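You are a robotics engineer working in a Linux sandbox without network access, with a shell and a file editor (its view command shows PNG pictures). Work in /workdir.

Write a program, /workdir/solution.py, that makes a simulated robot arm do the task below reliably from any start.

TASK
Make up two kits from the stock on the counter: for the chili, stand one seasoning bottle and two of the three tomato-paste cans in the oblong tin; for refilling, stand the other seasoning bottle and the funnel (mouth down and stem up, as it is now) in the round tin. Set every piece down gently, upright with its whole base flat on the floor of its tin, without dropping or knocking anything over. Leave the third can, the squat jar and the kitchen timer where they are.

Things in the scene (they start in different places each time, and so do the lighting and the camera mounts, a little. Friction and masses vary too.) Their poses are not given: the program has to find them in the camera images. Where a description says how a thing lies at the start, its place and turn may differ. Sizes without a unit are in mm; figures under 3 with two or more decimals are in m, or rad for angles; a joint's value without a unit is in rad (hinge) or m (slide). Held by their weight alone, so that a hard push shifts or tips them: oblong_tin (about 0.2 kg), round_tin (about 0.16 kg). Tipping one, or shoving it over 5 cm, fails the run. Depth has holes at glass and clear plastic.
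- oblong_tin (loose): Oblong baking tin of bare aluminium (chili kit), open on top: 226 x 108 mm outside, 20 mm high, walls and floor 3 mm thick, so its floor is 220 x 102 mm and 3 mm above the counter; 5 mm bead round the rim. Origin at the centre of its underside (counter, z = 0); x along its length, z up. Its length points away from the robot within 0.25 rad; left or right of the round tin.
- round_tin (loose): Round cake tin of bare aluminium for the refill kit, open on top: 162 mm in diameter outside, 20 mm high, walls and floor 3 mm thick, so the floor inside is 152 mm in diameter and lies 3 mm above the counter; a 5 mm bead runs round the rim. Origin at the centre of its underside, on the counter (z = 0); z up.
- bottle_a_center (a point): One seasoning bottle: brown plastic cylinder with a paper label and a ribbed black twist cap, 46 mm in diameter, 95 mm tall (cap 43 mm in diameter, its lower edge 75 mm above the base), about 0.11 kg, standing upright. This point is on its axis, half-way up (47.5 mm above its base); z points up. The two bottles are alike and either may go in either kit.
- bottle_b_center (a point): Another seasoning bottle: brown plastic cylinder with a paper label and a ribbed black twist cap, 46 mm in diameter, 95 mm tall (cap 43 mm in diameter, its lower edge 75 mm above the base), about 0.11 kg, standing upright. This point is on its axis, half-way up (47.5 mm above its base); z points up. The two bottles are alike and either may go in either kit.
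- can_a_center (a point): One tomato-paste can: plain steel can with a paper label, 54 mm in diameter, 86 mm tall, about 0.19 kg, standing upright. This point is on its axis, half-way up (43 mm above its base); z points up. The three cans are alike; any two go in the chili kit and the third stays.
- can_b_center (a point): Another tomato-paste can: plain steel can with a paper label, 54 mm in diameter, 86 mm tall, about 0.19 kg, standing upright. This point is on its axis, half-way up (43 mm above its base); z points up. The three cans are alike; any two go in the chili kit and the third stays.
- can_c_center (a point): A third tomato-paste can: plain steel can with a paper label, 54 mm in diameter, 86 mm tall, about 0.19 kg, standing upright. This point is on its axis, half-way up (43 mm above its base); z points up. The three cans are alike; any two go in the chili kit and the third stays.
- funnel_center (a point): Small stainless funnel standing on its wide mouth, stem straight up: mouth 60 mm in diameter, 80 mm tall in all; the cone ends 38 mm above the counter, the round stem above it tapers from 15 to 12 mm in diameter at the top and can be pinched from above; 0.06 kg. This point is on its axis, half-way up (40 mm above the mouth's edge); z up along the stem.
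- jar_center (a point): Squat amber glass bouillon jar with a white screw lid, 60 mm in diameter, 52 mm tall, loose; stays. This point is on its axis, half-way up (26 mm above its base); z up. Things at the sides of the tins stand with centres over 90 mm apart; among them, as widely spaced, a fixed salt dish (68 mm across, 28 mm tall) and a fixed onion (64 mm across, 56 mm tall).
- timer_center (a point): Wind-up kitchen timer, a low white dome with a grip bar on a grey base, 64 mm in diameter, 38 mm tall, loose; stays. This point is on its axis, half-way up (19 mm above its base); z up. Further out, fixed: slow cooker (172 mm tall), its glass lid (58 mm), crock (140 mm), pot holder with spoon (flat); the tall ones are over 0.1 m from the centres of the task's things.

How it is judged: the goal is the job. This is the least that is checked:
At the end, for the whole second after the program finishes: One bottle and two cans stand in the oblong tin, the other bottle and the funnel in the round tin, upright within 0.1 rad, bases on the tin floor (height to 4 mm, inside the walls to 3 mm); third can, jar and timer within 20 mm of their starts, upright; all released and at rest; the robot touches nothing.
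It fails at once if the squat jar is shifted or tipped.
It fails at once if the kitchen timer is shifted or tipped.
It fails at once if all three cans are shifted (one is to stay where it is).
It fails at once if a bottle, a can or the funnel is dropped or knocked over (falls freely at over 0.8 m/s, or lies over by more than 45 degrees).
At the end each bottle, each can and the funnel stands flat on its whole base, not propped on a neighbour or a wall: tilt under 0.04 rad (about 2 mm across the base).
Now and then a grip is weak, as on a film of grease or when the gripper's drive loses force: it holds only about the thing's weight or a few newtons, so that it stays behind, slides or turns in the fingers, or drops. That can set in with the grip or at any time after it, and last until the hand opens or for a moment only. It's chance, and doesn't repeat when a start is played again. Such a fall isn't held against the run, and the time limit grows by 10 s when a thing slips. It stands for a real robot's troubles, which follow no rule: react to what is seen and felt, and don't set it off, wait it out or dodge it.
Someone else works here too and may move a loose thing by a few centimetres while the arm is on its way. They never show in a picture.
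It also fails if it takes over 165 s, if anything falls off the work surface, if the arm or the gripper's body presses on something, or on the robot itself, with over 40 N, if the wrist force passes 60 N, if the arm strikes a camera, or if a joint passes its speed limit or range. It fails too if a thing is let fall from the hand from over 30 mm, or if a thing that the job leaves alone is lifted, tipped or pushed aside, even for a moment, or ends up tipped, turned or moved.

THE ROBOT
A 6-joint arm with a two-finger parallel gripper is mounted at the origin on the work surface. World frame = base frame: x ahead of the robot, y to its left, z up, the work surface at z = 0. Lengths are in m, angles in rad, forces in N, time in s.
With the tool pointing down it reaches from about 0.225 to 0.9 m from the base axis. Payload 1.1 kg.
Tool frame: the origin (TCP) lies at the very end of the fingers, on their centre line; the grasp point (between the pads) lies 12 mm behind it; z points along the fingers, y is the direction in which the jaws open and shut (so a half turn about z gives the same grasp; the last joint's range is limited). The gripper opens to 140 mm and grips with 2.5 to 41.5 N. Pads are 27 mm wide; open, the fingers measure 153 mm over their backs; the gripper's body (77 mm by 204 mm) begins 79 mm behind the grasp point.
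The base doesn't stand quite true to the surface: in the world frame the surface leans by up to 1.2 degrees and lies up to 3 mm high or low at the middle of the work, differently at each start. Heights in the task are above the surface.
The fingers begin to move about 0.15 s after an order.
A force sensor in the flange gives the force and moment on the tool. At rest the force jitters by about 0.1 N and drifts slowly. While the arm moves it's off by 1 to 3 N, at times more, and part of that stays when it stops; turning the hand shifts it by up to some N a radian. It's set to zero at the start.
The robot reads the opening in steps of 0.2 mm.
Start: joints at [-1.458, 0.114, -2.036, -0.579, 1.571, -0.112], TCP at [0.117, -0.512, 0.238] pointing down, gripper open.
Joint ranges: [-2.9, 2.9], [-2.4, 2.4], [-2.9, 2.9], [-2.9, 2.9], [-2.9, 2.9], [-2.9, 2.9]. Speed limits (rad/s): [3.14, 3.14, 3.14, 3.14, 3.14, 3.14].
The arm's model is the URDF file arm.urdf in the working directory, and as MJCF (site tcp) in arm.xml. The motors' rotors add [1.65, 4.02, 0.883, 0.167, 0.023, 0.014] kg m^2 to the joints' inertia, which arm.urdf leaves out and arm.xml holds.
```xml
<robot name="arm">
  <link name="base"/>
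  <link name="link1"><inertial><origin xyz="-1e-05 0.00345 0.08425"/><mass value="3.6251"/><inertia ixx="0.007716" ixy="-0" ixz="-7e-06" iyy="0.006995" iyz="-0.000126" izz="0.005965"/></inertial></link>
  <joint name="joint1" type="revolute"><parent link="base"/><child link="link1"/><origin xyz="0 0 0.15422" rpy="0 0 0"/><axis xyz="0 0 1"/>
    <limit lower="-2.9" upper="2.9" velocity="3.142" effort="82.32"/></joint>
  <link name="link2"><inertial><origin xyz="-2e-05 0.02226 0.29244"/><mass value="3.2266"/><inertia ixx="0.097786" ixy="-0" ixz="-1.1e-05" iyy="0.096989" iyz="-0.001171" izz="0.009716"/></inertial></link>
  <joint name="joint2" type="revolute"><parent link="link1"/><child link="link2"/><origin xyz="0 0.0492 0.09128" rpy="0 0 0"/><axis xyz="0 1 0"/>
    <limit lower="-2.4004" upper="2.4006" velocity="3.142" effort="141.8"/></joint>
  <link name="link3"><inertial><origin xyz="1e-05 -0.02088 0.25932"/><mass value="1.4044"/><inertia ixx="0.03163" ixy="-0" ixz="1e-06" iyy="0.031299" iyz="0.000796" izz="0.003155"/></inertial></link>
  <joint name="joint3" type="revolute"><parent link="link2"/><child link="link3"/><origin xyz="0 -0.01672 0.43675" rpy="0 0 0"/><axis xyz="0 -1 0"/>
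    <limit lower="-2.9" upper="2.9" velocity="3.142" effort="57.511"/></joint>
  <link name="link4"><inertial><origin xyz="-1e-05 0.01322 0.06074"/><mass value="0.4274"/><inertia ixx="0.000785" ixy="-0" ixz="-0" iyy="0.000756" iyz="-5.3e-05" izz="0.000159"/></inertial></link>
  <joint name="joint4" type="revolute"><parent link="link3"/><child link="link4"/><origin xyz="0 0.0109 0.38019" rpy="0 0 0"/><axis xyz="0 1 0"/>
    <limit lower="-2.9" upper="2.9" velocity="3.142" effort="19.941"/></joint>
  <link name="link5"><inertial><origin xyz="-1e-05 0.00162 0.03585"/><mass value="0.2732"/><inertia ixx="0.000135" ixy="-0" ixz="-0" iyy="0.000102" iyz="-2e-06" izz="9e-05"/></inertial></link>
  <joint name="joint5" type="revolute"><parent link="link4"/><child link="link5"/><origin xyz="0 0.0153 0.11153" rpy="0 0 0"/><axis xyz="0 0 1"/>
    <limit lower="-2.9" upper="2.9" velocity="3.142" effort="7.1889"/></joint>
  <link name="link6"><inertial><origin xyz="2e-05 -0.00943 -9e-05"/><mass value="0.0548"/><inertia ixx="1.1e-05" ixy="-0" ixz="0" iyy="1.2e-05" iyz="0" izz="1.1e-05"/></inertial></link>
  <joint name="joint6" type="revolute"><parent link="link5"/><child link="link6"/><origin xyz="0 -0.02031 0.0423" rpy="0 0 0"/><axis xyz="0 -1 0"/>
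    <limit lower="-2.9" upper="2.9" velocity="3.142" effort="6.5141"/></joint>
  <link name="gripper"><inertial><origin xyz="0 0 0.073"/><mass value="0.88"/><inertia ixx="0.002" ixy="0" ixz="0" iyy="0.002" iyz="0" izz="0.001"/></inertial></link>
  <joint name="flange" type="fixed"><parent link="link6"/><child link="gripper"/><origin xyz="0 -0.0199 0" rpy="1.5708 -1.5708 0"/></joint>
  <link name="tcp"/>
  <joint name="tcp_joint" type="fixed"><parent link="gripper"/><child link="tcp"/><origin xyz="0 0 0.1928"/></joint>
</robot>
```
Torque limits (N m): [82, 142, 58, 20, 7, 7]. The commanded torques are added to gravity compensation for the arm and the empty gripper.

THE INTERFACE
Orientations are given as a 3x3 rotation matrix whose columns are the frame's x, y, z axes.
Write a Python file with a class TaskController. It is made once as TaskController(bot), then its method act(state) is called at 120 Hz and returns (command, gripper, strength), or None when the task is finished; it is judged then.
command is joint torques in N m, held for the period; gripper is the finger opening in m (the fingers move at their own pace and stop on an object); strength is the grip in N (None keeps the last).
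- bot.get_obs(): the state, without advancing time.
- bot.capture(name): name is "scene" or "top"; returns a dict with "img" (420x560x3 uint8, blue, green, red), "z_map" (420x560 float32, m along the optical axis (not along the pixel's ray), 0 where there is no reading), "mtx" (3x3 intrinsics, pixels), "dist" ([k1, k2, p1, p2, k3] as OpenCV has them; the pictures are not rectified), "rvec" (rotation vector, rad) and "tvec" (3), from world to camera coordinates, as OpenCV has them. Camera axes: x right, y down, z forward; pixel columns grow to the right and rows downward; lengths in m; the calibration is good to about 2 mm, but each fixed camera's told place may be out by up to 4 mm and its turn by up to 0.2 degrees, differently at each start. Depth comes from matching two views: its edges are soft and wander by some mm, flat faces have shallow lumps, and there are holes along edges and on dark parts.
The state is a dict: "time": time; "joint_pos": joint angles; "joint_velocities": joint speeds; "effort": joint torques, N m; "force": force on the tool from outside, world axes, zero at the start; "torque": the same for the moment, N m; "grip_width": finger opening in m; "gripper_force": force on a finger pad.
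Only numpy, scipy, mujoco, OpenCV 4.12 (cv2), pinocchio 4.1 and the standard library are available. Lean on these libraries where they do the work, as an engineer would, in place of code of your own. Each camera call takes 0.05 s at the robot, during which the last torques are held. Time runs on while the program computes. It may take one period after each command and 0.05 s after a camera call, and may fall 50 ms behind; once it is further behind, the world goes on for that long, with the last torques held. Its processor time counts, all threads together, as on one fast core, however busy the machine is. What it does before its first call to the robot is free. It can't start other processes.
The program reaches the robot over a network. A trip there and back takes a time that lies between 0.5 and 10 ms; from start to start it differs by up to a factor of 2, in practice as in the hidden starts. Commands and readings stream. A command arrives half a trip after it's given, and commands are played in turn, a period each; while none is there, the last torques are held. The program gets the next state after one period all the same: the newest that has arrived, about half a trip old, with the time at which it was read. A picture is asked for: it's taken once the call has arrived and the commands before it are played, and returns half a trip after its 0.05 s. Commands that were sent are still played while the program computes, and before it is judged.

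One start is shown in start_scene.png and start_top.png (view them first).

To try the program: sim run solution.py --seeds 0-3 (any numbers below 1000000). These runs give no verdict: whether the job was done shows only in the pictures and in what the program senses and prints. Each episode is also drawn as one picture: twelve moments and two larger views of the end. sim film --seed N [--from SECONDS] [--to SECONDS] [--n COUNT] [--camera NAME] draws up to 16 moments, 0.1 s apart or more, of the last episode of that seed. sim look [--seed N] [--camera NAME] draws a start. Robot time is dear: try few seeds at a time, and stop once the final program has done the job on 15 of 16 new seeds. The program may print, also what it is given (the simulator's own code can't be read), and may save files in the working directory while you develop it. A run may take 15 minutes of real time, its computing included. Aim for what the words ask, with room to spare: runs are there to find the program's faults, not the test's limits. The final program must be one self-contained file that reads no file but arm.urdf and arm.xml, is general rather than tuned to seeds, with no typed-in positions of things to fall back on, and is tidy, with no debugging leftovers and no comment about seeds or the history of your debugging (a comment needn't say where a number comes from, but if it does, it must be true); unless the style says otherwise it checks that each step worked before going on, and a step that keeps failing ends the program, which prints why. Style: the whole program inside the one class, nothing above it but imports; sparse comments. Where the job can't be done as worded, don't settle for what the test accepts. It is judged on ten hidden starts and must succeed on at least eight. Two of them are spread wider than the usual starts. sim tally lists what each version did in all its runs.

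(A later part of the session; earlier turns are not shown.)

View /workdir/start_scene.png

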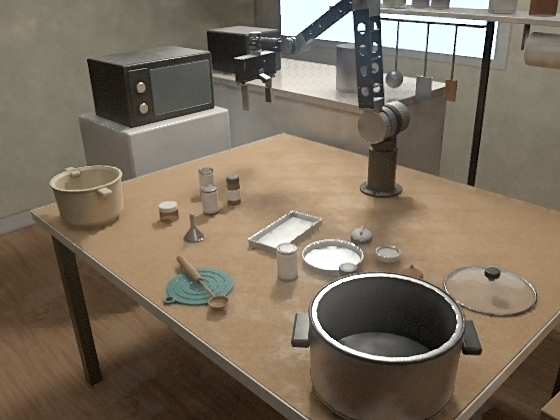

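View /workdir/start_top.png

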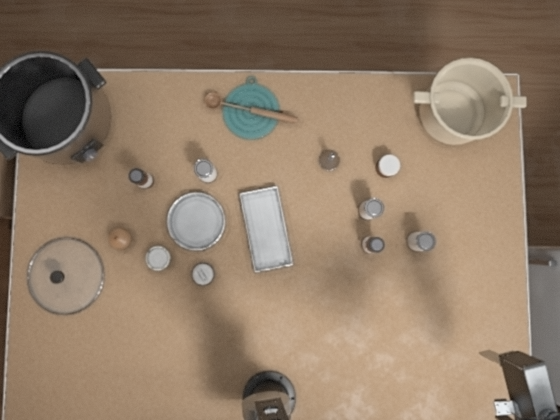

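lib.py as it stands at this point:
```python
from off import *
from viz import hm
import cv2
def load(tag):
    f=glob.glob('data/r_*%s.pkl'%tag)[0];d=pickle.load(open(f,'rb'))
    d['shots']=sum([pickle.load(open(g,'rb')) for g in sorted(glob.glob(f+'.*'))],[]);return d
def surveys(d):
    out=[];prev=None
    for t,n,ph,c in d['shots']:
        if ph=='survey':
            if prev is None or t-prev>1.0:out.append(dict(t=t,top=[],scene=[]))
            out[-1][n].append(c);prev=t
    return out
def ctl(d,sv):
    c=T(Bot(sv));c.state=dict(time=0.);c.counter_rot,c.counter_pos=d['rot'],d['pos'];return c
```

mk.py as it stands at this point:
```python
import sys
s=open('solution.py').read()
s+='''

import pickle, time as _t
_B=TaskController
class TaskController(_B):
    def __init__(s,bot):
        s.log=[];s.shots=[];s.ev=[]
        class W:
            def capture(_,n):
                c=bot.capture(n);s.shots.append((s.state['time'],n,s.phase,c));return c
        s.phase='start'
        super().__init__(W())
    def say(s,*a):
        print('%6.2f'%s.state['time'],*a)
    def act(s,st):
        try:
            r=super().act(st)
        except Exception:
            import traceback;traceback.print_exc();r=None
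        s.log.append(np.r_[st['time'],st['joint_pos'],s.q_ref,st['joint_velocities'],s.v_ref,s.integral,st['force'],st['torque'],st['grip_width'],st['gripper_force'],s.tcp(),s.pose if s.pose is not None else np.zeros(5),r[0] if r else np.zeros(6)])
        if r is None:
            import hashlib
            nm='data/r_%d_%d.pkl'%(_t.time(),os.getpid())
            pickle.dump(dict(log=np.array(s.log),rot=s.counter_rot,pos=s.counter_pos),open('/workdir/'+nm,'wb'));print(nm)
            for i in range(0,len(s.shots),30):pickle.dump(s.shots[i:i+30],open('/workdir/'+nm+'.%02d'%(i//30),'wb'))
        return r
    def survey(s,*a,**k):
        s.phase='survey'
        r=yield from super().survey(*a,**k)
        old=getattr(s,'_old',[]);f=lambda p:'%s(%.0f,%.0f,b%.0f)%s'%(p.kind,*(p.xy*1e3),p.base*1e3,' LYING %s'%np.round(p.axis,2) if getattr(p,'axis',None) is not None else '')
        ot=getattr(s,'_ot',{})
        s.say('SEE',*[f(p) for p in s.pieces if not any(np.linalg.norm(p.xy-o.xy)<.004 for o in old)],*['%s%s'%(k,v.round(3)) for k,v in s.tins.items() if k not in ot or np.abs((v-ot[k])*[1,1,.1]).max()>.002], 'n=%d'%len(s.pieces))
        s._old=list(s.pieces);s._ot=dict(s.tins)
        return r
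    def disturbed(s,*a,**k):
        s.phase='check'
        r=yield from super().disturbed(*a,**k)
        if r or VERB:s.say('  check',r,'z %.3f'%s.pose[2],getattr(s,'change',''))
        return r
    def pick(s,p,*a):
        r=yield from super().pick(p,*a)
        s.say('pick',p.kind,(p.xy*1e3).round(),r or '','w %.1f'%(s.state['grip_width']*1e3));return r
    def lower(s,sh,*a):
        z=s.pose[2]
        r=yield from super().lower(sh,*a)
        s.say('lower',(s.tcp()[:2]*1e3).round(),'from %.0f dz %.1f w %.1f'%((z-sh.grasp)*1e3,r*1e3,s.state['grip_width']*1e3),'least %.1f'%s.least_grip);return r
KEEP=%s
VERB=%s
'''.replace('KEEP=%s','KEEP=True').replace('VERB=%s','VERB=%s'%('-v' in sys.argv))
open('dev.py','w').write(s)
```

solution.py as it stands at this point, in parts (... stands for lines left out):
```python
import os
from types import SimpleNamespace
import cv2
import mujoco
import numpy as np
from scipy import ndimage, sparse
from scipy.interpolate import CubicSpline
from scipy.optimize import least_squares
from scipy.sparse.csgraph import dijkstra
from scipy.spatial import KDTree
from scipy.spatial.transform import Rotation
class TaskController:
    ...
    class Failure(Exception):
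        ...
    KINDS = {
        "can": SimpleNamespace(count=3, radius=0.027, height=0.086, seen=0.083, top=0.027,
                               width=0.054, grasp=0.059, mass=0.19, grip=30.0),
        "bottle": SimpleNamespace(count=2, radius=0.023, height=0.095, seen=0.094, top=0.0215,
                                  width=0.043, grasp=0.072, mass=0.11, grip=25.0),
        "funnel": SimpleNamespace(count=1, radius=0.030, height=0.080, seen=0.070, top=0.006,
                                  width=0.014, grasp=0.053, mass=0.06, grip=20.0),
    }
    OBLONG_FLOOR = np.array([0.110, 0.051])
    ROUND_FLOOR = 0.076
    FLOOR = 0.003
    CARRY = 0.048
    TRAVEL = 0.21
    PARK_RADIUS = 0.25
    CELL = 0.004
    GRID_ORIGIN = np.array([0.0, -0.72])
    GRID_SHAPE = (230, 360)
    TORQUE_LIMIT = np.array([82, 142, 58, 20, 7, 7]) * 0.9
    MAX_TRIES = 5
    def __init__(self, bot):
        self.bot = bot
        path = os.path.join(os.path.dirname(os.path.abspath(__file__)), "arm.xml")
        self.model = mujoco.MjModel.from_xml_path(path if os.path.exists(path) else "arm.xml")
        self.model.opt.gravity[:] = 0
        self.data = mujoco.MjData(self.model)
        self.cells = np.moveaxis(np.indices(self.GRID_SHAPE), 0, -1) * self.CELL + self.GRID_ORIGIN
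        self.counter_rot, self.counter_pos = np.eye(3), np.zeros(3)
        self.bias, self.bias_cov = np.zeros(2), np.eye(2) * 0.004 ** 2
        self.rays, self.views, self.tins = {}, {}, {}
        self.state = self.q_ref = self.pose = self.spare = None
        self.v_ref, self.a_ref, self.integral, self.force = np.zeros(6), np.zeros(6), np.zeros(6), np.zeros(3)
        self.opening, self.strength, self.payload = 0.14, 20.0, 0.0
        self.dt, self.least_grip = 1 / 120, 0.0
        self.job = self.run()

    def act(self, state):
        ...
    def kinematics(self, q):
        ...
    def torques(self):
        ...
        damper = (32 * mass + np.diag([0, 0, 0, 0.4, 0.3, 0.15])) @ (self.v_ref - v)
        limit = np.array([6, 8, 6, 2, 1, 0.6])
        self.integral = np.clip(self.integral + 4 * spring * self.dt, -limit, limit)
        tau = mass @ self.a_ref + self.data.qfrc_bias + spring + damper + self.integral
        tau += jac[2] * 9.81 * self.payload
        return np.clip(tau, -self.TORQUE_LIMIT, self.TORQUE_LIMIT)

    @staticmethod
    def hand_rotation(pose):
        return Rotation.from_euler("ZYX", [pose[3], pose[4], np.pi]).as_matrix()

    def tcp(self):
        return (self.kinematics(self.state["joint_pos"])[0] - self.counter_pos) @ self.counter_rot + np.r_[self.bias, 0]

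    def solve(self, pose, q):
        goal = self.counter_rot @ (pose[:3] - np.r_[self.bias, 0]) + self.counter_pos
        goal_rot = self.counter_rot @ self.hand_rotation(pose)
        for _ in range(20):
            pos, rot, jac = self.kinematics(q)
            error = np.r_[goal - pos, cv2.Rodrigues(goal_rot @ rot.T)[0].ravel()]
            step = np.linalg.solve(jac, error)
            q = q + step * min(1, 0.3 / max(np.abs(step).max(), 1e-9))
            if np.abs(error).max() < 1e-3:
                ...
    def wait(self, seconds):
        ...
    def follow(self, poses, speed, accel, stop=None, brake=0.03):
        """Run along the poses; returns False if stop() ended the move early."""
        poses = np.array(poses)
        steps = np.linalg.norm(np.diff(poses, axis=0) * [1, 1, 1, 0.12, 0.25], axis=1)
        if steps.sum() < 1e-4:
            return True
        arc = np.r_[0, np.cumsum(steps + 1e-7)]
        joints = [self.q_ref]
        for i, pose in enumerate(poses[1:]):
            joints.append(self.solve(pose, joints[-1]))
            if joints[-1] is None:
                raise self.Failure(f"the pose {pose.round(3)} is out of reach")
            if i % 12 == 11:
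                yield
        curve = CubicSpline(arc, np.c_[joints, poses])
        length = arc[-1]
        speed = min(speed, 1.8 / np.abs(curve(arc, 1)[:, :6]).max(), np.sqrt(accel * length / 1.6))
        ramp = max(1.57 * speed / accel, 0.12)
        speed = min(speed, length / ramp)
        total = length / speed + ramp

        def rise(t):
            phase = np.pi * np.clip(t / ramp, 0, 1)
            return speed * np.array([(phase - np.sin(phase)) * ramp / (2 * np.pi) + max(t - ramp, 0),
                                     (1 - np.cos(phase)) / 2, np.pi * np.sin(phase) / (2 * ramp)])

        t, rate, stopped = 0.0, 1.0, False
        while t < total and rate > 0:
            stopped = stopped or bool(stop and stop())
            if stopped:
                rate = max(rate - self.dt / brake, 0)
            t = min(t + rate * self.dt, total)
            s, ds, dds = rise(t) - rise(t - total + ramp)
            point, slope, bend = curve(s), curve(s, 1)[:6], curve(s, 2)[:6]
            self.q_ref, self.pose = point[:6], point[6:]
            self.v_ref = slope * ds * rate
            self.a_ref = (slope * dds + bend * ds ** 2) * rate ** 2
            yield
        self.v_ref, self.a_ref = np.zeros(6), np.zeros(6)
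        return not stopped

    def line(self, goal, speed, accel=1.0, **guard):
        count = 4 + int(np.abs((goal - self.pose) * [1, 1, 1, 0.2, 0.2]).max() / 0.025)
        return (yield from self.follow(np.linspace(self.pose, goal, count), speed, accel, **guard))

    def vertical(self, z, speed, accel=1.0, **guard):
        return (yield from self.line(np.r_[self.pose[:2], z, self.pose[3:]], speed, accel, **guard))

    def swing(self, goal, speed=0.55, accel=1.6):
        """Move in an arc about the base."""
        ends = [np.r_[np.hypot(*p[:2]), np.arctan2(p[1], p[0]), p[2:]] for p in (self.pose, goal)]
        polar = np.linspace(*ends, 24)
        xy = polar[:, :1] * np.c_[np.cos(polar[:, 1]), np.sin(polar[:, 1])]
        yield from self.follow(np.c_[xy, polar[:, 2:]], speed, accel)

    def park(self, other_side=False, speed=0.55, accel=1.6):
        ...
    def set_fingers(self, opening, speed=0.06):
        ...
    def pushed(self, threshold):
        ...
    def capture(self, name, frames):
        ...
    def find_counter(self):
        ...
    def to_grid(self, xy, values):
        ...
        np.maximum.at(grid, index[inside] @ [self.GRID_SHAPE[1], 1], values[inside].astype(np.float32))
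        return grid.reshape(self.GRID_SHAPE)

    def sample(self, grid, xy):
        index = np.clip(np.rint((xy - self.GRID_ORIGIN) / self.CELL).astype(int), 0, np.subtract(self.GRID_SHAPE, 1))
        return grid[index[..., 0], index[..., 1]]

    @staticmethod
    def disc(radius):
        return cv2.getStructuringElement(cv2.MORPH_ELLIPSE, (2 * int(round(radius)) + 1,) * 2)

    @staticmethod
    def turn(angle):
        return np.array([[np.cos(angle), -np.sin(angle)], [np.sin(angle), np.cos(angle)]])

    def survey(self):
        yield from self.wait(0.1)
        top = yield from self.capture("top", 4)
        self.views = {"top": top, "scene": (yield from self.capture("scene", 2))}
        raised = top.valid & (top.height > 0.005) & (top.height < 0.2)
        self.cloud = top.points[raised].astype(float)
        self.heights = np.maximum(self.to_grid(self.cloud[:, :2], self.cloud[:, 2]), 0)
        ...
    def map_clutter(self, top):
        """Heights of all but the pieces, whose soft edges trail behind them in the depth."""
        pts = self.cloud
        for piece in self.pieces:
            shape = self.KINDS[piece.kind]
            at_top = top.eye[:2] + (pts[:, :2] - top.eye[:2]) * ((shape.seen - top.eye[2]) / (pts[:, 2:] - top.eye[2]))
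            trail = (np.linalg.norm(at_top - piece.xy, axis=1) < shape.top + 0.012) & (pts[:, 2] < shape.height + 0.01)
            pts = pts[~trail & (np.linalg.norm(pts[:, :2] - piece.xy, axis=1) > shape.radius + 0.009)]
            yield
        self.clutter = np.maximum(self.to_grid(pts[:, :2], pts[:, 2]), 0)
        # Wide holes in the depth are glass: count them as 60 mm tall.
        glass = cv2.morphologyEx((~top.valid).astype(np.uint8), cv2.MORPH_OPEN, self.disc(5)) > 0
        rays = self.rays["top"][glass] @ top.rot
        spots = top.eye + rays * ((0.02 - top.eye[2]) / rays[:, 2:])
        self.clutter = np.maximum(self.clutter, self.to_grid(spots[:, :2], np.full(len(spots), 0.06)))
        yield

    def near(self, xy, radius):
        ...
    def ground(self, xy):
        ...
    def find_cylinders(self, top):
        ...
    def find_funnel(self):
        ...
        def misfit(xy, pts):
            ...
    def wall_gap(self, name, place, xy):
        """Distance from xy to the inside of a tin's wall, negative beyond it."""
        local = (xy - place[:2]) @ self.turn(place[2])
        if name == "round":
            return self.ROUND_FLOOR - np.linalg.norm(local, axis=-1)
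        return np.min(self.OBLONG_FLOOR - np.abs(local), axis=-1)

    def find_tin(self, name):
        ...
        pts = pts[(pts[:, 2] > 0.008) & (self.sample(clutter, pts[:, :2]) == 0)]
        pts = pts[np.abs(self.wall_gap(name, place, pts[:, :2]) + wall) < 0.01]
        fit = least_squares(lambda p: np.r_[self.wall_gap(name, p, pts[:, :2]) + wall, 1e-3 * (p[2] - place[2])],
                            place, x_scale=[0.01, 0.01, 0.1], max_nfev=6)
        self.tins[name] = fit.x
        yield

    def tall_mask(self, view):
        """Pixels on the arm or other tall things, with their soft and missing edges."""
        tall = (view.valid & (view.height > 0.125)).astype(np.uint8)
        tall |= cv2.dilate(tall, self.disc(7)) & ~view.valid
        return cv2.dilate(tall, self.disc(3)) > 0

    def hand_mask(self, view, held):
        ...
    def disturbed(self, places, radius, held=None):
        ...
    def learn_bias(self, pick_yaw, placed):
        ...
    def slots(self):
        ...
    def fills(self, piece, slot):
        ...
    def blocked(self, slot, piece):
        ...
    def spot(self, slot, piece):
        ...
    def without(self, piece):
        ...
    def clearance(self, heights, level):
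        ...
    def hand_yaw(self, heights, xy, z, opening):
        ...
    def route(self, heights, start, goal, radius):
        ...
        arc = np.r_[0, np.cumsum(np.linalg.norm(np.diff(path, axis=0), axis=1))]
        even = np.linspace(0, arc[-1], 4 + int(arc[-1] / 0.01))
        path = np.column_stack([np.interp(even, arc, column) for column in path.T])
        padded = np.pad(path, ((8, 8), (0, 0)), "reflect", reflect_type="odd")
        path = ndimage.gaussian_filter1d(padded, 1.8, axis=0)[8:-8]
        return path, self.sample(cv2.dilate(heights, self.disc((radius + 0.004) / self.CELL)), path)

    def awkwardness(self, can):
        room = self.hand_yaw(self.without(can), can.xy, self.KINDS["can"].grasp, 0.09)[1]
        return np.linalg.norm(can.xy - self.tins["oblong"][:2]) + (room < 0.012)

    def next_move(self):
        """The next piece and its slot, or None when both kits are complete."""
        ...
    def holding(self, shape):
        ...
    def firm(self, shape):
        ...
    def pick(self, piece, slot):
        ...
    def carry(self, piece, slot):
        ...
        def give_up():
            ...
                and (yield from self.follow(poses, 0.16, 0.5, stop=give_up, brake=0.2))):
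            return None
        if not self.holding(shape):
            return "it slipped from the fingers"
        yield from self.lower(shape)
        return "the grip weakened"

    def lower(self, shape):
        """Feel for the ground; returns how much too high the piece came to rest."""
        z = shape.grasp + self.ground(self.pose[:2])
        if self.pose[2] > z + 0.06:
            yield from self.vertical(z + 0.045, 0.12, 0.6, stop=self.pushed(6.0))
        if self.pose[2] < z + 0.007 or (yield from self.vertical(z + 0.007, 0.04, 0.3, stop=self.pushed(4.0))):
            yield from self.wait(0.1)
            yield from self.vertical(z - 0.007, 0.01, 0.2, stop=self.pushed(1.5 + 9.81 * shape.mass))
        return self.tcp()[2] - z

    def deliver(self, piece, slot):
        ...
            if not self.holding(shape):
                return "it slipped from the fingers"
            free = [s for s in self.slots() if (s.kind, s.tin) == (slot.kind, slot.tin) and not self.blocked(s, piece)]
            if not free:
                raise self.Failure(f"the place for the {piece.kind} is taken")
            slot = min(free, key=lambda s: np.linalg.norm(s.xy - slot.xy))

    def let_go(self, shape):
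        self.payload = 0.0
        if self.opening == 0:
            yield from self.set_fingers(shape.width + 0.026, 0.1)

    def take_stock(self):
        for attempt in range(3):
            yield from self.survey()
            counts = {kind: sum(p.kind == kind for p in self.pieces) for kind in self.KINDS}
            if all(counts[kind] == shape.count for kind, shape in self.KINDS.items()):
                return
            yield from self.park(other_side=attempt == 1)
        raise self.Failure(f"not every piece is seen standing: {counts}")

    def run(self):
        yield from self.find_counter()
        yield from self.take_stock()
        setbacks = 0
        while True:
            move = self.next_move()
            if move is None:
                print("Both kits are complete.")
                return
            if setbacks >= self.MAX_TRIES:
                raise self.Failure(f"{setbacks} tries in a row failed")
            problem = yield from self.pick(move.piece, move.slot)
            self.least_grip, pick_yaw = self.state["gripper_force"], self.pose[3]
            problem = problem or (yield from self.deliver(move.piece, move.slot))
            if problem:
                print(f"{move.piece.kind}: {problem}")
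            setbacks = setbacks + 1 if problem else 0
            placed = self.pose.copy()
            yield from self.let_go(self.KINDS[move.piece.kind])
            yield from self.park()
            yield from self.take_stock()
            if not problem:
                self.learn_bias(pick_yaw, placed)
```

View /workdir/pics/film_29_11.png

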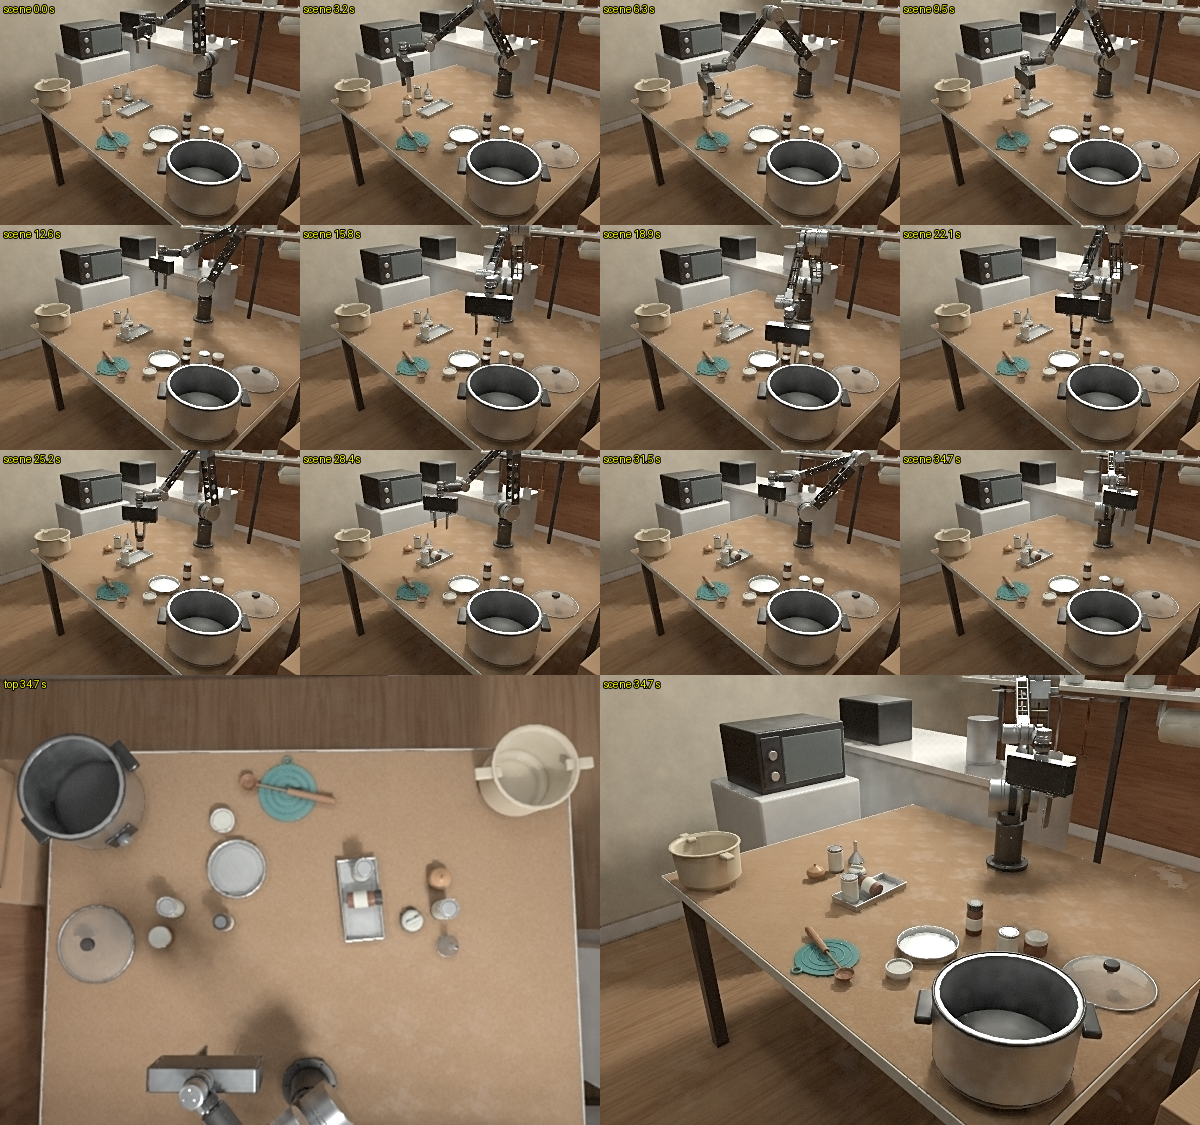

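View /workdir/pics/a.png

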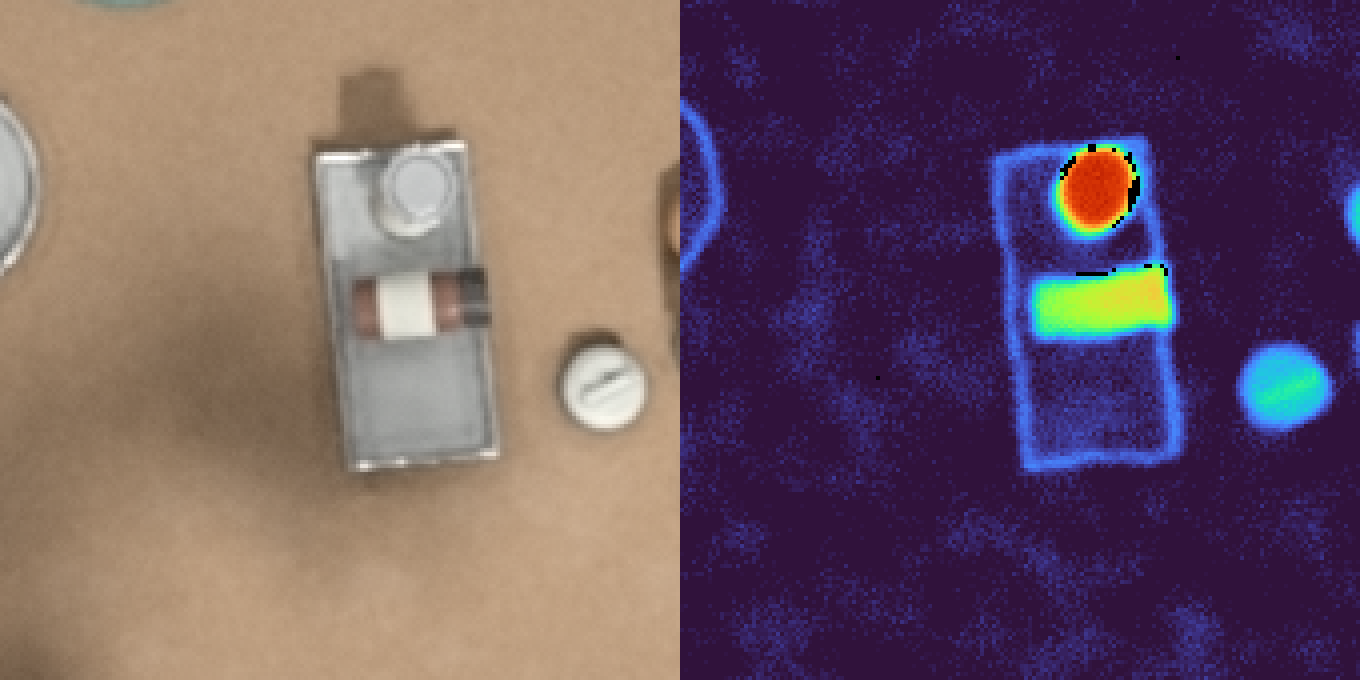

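```bash
cd /workdir; python - <<'E'
s=open('solution.py').read()
def cut(a,b,new):
    global s
    i=s.index(a);j=s.index(b,i) if b else len(s)
    s=s[:i]+new+s[j:]
def rep(a,b):
    global s
    assert s.count(a)==1,a
    s=s.replace(a,b)
cut("    KINDS = {","    OBLONG_FLOOR",'''    # seen: the top's height in the depth; top: its radius; grasp: the fingertips' height;
    # outline: (radius, height) from the base to the top.
    KINDS = {
        "can": SimpleNamespace(count=3, radius=0.027, height=0.086, seen=0.083, top=0.027,
                               width=0.054, grasp=0.059, mass=0.19, grip=30.0,
                               outline=[(0, 0), (0.027, 0), (0.027, 0.084), (0, 0.084)]),
        "bottle": SimpleNamespace(count=2, radius=0.023, height=0.095, seen=0.094, top=0.0215,
                                  width=0.043, grasp=0.072, mass=0.11, grip=25.0,
                                  outline=[(0, 0), (0.023, 0), (0.0215, 0.095), (0, 0.095)]),
        "funnel": SimpleNamespace(count=1, radius=0.030, height=0.080, seen=0.070, top=0.006,
                                  width=0.014, grasp=0.053, mass=0.06, grip=20.0,
                                  outline=[(0.030, 0), (0.0075, 0.038), (0.006, 0.075)]),
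    }
''')
cut("    def swing(","    def park(",'''    @staticmethod
    def arc(start, goal, count):
        """Poses on an arc about the base."""
        polar = np.linspace(*[np.r_[np.hypot(*p[:2]), np.arctan2(p[1], p[0]), p[2:]] for p in (start, goal)], count)
        return np.c_[polar[:, 0] * np.cos(polar[:, 1]), polar[:, 0] * np.sin(polar[:, 1]), polar[:, 2:]]

    def swing(self, goal, speed=0.55, accel=1.6, **guard):
        return (yield from self.follow(self.arc(self.pose, goal, 24), speed, accel, **guard))

''')
s=s.replace("arc = np.r_[0, np.cumsum(steps + 1e-7)]","knots = np.r_[0, np.cumsum(steps + 1e-7)]").replace("CubicSpline(arc,","CubicSpline(knots,").replace("length = arc[-1]","length = knots[-1]").replace("curve(arc, 1)","curve(knots, 1)")
rep("        self.clutter = np.maximum(self.to_grid(pts[:, :2], pts[:, 2]), 0)\n","        self.unnamed = pts\n        self.clutter = np.maximum(self.to_grid(pts[:, :2], pts[:, 2]), 0)\n")
rep("    def tall_mask(",'''    def find_fallen(self, kind, before, dropped):
        """Fit the piece's outline to what is new among the clutter; gives its middle, heading and tilt."""
        shape, pts = self.KINDS[kind], self.unnamed
        old = self.sample(cv2.dilate(before, self.disc(2)), pts[:, :2])
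        pts = pts[(pts[:, 2] > np.where(old > 0.024, old + 0.01, 0.024)) & (pts[:, 2] < 0.12) & (pts[:, 0] > 0.15)]
        labels = self.sample(ndimage.label(cv2.dilate(self.to_grid(pts[:, :2], pts[:, 2]), self.disc(1)) > 0)[0], pts[:, :2])
        pts = pts[labels == np.bincount(labels, minlength=1).argmax()]
        if len(pts) < 40:
            return None
        outline = np.array(shape.outline) - [0, shape.height / 2]
        corners, edges = outline[:-1], np.diff(outline, axis=0)
        sparse_pts = pts[::1 + len(pts) // 250]

        def up(p):
            return np.array([np.sin(p[4]) * np.cos(p[3]), np.sin(p[4]) * np.sin(p[3]), np.cos(p[4])])

        def misfit(p):
            offset, axis = sparse_pts - p[:3], up(p)
            along = offset @ axis
            flat = np.c_[np.linalg.norm(offset - np.outer(along, axis), axis=1), along][:, None] - corners
            share = np.clip(np.sum(flat * edges, axis=2) / np.sum(edges ** 2, axis=1), 0, 1)
            lowest = p[2] + np.min(outline[:, 1] * axis[2] - outline[:, 0] * abs(np.sin(p[4])))
            return np.r_[np.linalg.norm(flat - share[..., None] * edges, axis=2).min(axis=1), 6 * (lowest - 0.001)]

        fits = []
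        for tilt, height in ((0.45, shape.height / 2 + 0.008), (1.6, shape.radius)):
            for heading in np.arange(6) * np.pi / 3:
                fits.append(least_squares(misfit, np.r_[pts[:, :2].mean(axis=0), height, heading, tilt], loss="soft_l1",
                                          f_scale=0.002, x_scale=[0.01, 0.01, 0.01, 0.3, 0.3], max_nfev=15))
                yield from self.wait(0.02)
        fit = min(fits, key=lambda f: f.cost)
        if np.median(fit.fun) > 0.003:
            return None
        middle, axis = fit.x[:3], up(fit.x)
        if kind != "funnel" and abs(axis[2]) > 0.55:
            axis *= np.sign(axis[2])
        elif kind == "bottle":
            # The cap is the darker end.
            view = self.views["top"]
            ends = cv2.projectPoints(middle + np.outer([0.038, -0.038], axis) + [0, 0, 0.02], *view.camera)[0]
            reds = [cv2.getRectSubPix(view.image, (5, 5), tuple(end.ravel()))[..., 2].mean() for end in ends]
            axis *= 1 if reds[0] < reds[1] else -1
        elif kind == "can":
            # A can topples about its base, which stays nearer to where it came down.
            axis *= 1 if (middle[:2] - dropped) @ axis[:2] > 0 else -1
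        footprint = cv2.dilate(self.to_grid(pts[:, :2], pts[:, 2]), self.disc(2)) > 0
        return SimpleNamespace(kind=kind, middle=middle, axis=axis, footprint=footprint,
                               heading=np.arctan2(axis[1], axis[0]), tilt=np.arccos(axis[2]))

    def tall_mask(''')
rep("    def awkwardness(",'''    def headroom(self, maps, pose, opening):
        """How far fingers, body and wrist stay above the height maps with the hand leaning."""
        q = self.q_ref
        for step in self.arc(self.pose, pose, 7)[1:]:
            q = self.solve(step, q)
            if q is None:
                return -1.0
        self.kinematics(q)
        wrist = (self.data.xpos[4:7] - self.counter_pos) @ self.counter_rot - [0, 0, 0.06]
        fingers = np.array([(x, s * (opening / 2 + 0.003), z) for x in (-0.0135, 0.0135) for s in (-1, 1)
                            for z in np.linspace(-0.08, 0, 9)])
        body = np.array([(x, y, z) for x in (-0.039, 0, 0.039) for y in np.linspace(-0.102, 0.102, 9)
                         for z in (-0.09, -0.13, -0.17)])
        parts = [p @ self.hand_rotation(pose).T + pose[:3] for p in (fingers, body)] + [wrist]
        return min(weight * np.min(p[:, 2] - self.sample(heights, p[:, :2])) for weight, p, heights in zip((5, 1, 1), parts, maps))

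    def plan_righting(self, fallen):
        """Hand poses to grip a fallen piece and to stand it on free counter, and the opening to use."""
        shape = self.KINDS[fallen.kind]
        heights = self.without(None)
        heights = np.where(fallen.footprint, np.minimum(heights, self.FLOOR), heights).astype(np.float32)
        maps = [cv2.dilate(heights, self.disc(cells)) for cells in (1, 4, 20)]
        reach = np.linalg.norm(self.cells, axis=-1)
        free = (self.clearance(heights, 0.011) > 0.085) & (reach > 0.33) & (reach < 0.62) & (self.cells[..., 0] > 0.24)
        spots = self.cells[::8, ::8][free[::8, ::8]]
        spots = spots[np.argsort(np.linalg.norm(spots - fallen.middle[:2], axis=1))][:40:3]
        along = shape.grasp + 0.005 if fallen.kind == "funnel" or fallen.tilt < 0.9 else shape.height / 2 + 0.003
        grip = fallen.middle + (along - shape.height / 2) * fallen.axis
        bearing = np.arctan2(grip[1], grip[0])
        twist = (fallen.heading - bearing + np.pi / 2) % np.pi - np.pi / 2
        sign = np.sign(np.cos(bearing + twist - fallen.heading))
        best = (0.008, None)
        for lean in np.linspace(max(fallen.tilt - 1.3, 0), min(fallen.tilt, 1.3), 7):
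            take = np.r_[grip, bearing + twist, sign * lean]
            take[:3] += 0.005 * self.hand_rotation(take)[:, 2]
            take[2] = max(take[2], 0.007 + 0.0135 * np.sin(lean))
            room, opening = max((min(self.headroom(maps, take, shape.width + extra), 0.03), shape.width + extra)
                                for extra in (0.014, 0.024, 0.036))
            for spot in spots if room > best[0] else ():
                yield
                stand = np.r_[spot, along, np.arctan2(spot[1], spot[0]) + twist, sign * (lean - fallen.tilt)]
                stand[:3] += 0.005 * self.hand_rotation(stand)[:, 2]
                score = min(room, self.headroom(maps, stand, shape.width + 0.026)) - 0.005 * abs(lean - 0.6 * fallen.tilt)
                if score > best[0]:
                    best = (score, (take, stand, opening))
            yield
        if best[1] is None:
            raise self.Failure(f"there is no room to stand the fallen {fallen.kind} up")
        return best[1]

    def awkwardness(''')
cut("    def lower(","        if self.pose[2] > z + 0.06",'''    def lower(self, shape, z=None):
        """Feel for the ground; returns how much too high the piece came to rest."""
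        z = z or shape.grasp + self.ground(self.pose[:2])
''')
cut("    def take_stock(","    def run(",'''    def stand_up(self, fallen):
        shape = self.KINDS[fallen.kind]
        take, stand, self.opening = yield from self.plan_righting(fallen)
        self.strength = shape.grip
        yield from self.swing(np.r_[take[:2], self.TRAVEL, take[3:]])
        yield from self.vertical(take[2] + 0.07, 0.2)
        if not (yield from self.vertical(take[2], 0.05, 0.4, stop=self.pushed(4.0))):
            return "a finger met something"
        yield from self.set_fingers(0.0)
        if not self.firm(shape):
            return "the grip is not sound"
        self.payload = shape.mass
        if not (yield from self.vertical(self.TRAVEL, 0.15, 0.6, stop=lambda: not self.firm(shape), brake=0.1)):
            yield from self.lower(shape, take[2])
            return "the grip weakened"
        yield from self.swing(np.r_[stand[:2], self.TRAVEL, stand[3:]], 0.3, 0.7)
        if not self.holding(shape):
            return "it slipped from the fingers"
        yield from self.lower(shape, stand[2])

    def take_stock(self):
        """Survey until every piece is seen standing, righting any that is not."""
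        before = self.clutter
        for attempt in range(self.MAX_TRIES):
            yield from self.survey()
            counts = {kind: sum(p.kind == kind for p in self.pieces) for kind in self.KINDS}
            if all(counts[kind] == shape.count for kind, shape in self.KINDS.items()):
                return
            missing = [kind for kind, shape in self.KINDS.items() if counts[kind] < shape.count]
            fallen = None
            if missing and attempt and before is not None:
                fallen = yield from self.find_fallen(missing[0], before, self.released[:2])
            if fallen:
                problem = yield from self.stand_up(fallen)
                print(f"fallen {fallen.kind}: {problem or 'set down upright'}")
                yield from self.let_go(self.KINDS[fallen.kind], moved=not problem)
            if attempt:
                yield from self.park(other_side=not fallen)
        raise self.Failure(f"not every piece is seen standing: {counts}")

''')
rep('''    def let_go(self, shape):
        self.payload = 0.0
''','''    def let_go(self, shape, moved=True):
        self.payload = 0.0
        if moved:
            self.released = self.pose.copy()
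''')
rep("            placed = self.pose.copy()\n","")
rep("self.learn_bias(pick_yaw, placed)","self.learn_bias(pick_yaw, placed)")
rep("            yield from self.park()\n            yield from self.take_stock()\n            if not problem:\n","            placed = self.released\n            yield from self.park()\n            yield from self.take_stock()\n            if not problem:\n")
rep("self.state = self.q_ref = self.pose = self.spare = None","self.state = self.q_ref = self.pose = self.spare = self.released = None\n        self.cloud = self.unnamed = self.heights = self.clutter = self.pieces = None")
open('solution.py','w').write(s)
m=open('mk.py').read()
m=m.replace("    def pick(s,p,*a):","""    def plan_righting(s,f):
        s.say('FALLEN',f.kind,f.middle.round(3),f.axis.round(2))
        r=yield from super().plan_righting(f)
        s.say('  plan',r[0].round(3),r[1].round(3),r[2]);return r
    def pick(s,p,*a):""")
open('mk.py','w').write(m)
E
cat > t7.py <<'E'
from lib import *
d=load(sys.argv[1]);S=surveys(d);k=int(sys.argv[2]);c0=ctl(d,S[k-1]);drive(c0,c0.survey())
c=ctl(d,S[k]);drive(c,c.survey());r=d['log'][np.searchsorted(d['log'][:,0],S[k]['t'])];c.pose=r[42:47];c.q_ref=r[7:13]
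f=drive(c,c.find_fallen(sys.argv[3],c0.clutter,np.array([.5,-.09])),'fit');print(f.middle,f.axis,f.tilt)
print(drive(c,c.plan_righting(f),'plan'))
E
OMP_NUM_THREADS=1 python t7.py 16765 2 bottle
```

```text
   fit max 23 tot 225 n 36
Traceback (most recent call last):
  File "/workdir/t7.py", line 4, in <module>
    f=drive(c,c.find_fallen(sys.argv[3],c0.clutter,np.array([.5,-.09])),'fit');print(f.middle,f.axis,f.tilt)
                                                                                     ^^^^^^^^
AttributeError: 'NoneType' object has no attribute 'middle'
```

```bash
cd /workdir; sed 's/^        if np.median(fit.fun) > 0.003:/        print(len(pts),pts.mean(0),pts.std(0),[(round(f.cost*1e4,1),f.nfev,f.x.round(3)) for f in fits],np.percentile(fit.fun,[25,50,75,90]))\n&/' solution.py > /tmp/solution.py; cp arm.xml /tmp/; cp t7.py lib.py off.py viz.py /tmp/; OMP_NUM_THREADS=1 python /tmp/t7.py 16765 2 bottle
```

```text
641 [ 0.89292157 -0.24068441  0.08141823] [0.06414774 0.58057567 0.02658703] [(np.float64(1442.7), 15, array([ 0.917, -0.541,  0.074, -4.254,  4.792])), (np.float64(1442.4), 15, array([ 0.923, -0.54 ,  0.08 ,  8.29 , 23.421])), (np.float64(1442.5), 15, array([ 0.918, -0.543,  0.073, -4.217, 23.672])), (np.float64(1442.5), 15, array([ 0.922, -0.542,  0.074,  2.043,  4.789])), (np.float64(1442.4), 15, array([ 0.924, -0.54 ,  0.082, 11.413, 26.87 ])), (np.float64(1442.7), 15, array([ 0.924, -0.543,  0.07 , -1.121, 26.526])), (np.float64(1442.2), 15, array([  0.918,  -0.542,   0.082, -26.252,   1.728])), (np.float64(1441.7), 15, array([ 0.916, -0.543,  0.074,  5.225, -1.628])), (np.float64(1445.6), 15, array([ 0.915, -0.549,  0.09 ,  1.546,  1.209])), (np.float64(1442.5), 15, array([  0.919,  -0.542,   0.074, -23.078,   4.802])), (np.float64(1442.9), 15, array([ 0.929, -0.541,  0.086,  1.916,  4.434])), (np.float64(1441.1), 15, array([ 0.926, -0.54 ,  0.083,  5.128, -1.373]))] [0.01008414 0.02186092 1.21790335 1.22229471]
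   fit max 19 tot 183 n 36
Traceback (most recent call last):
  File "/tmp/t7.py", line 4, in <module>
    f=drive(c,c.find_fallen(sys.argv[3],c0.clutter,np.array([.5,-.09])),'fit');print(f.middle,f.axis,f.tilt)
                                                                                     ^^^^^^^^
AttributeError: 'NoneType' object has no attribute 'middle'
```

```bash
cd /workdir; python - <<'E'
s=open('solution.py').read()
s=s.replace('''        shape, pts = self.KINDS[kind], self.unnamed
''','''        shape, pts = self.KINDS[kind], self.unnamed
        pts = pts[(np.linalg.norm(pts[:, :2] - dropped, axis=1) < 0.35) & (np.linalg.norm(pts[:, :2], axis=1) < 0.8)]
''')
s=s.replace('''        pts = pts[labels == np.bincount(labels, minlength=1).argmax()]''','''        pts = pts[labels == 1 + np.bincount(labels, minlength=2)[1:].argmax()]''')
open('solution.py','w').write(s)
E
OMP_NUM_THREADS=1 python t7.py 16765 2 bottle
cat > exp_tail.py <<'E'

_C=TaskController
class TaskController(_C):
    done=0
    def deliver(s,p,slot):
        if s.done or p.kind!=KIND:return (yield from super().deliver(p,slot))
        s.done=1
        sh=s.KINDS[p.kind];t=s.tins[slot.tin]
        yield from s.vertical(sh.grasp+.11,.1,.5)
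        side=np.sign(p.xy[1]-t[1])
        g=t[:2]+s.turn(t[2])@[0,side*((.053 if slot.tin=='oblong' else .079)+OFF)]
        yield from s.line(np.r_[g,s.pose[2],t[2],0],.2,.6)
        yield from s.vertical(sh.grasp+.025,.08,.5)
        return 'rehearsed drop on the rim'
    def next_move(s):
        m=super().next_move()
        if s.done:return None
        if m.piece.kind!=KIND:
            m.slot=[x for x in s.slots() if x.kind==KIND][0]
            m.piece=min([p for p in s.pieces if p.kind==KIND],key=lambda p:np.linalg.norm(p.xy-m.slot.xy))
        return m
E
python mk.py
mkexp(){ (cat dev.py exp_tail.py; echo "KIND='$2';OFF=$3") > $1; }
mkexp e1.py bottle -0.006; mkexp e2.py can 0.006; mkexp e3.py funnel -0.006
sim run e1.py --seeds 11 > o1 & sim run e2.py --seeds 12 >o2 & sim run e3.py --seeds 14 > o3; wait; cat o1 o2 o3
```

```text
   fit max 25 tot 215 n 36
[ 0.50826713 -0.15382031  0.03213945] [ 0.12251432 -0.97271302  0.19702696] 1.3724718224615644
   plan max 19 tot 112 n 63
(array([ 0.50823877, -0.15359514,  0.02886235, -1.44550492,  0.68623591]), array([ 0.51339357,  0.01315481,  0.04663182, -1.11534329, -0.68623591]), 0.07899999999999999)
seed 11: ran (35.5 s)
  peaks (forces smoothed over 0.04 s; joint_speed as a share of its limit): {'wrist_N': 2.04, 'joint_speed': 0.51}
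  printed:
      1.10 SEE can(674,-206,b0) bottle(597,352,b-0) can(487,378,b2) can(476,-370,b2) bottle(445,232,b-0) funnel(376,-388,b0) oblong[ 0.509 -0.146  0.103] round[0.596 0.205 0.   ] n=6
      7.36 pick bottle [445. 232.]  w 41.7
    bottle: rehearsed drop on the rim
     15.79 SEE n=5
     16.64 SEE n=5
     16.94 FALLEN bottle [ 0.509 -0.156  0.032] [ 0.11 -0.97  0.21]
     17.47   plan [ 0.509 -0.156  0.029 -1.46   0.679] [ 0.513  0.013  0.047 -1.126 -0.679] 0.07899999999999999
     30.32 lower [514.  13.] from 138 dz -2.4 w 45.4 least 0.0
    fallen bottle: set down upright
     34.20 SEE bottle(504,20,b1) n=6
    Both kits are complete.
    data/r_1799219048_18682.pkl
seed 11 drawn, picture: /workdir/pics/film_30_11.png
1 run
seed 12: ran (17.29 s)
  peaks (forces smoothed over 0.04 s; joint_speed as a share of its limit): {'wrist_N': 2.29, 'joint_speed': 0.43}
  printed:
      1.10 SEE bottle(493,333,b0) bottle(487,-513,b-1) can(435,-151,b2) can(415,374,b1) can(418,-320,b-0) funnel(682,-173,b0) oblong[ 0.606 -0.069  0.189] round[0.607 0.192 0.   ] n=6
      6.79 pick can [ 435. -151.]  w 53.5
    can: rehearsed drop on the rim
     14.78 SEE n=5
     15.63 SEE n=5
     15.93 FALLEN can [ 0.636 -0.198  0.026] [ 0.11 -0.99  0.  ]
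    Stopped: there is no room to stand the fallen can up
    data/r_1799219019_18689.pkl
seed 12 drawn, picture: /workdir/pics/film_32_12.png
1 run
seed 14: ran (17.42 s)
  peaks (forces smoothed over 0.04 s; joint_speed as a share of its limit): {'wrist_N': 1.64, 'joint_speed': 0.43}
  printed:
      1.11 SEE can(622,-305,b1) can(466,349,b1) can(356,391,b0) bottle(349,272,b-1) bottle(338,-345,b1) funnel(434,-493,b0) oblong[0.458 0.146 0.179] round[ 0.6   -0.025  0.   ] n=6
      6.87 pick funnel [ 434. -493.]  w 12.9
    funnel: rehearsed drop on the rim
     16.12 SEE funnel(603,-60,b0) n=6
    Both kits are complete.
    data/r_1799219021_18686.pkl
seed 14 drawn, picture: /workdir/pics/film_31_14.png
1 run
```

View /workdir/pics/film_30_11.png

View /workdir/pics/film_32_12.png

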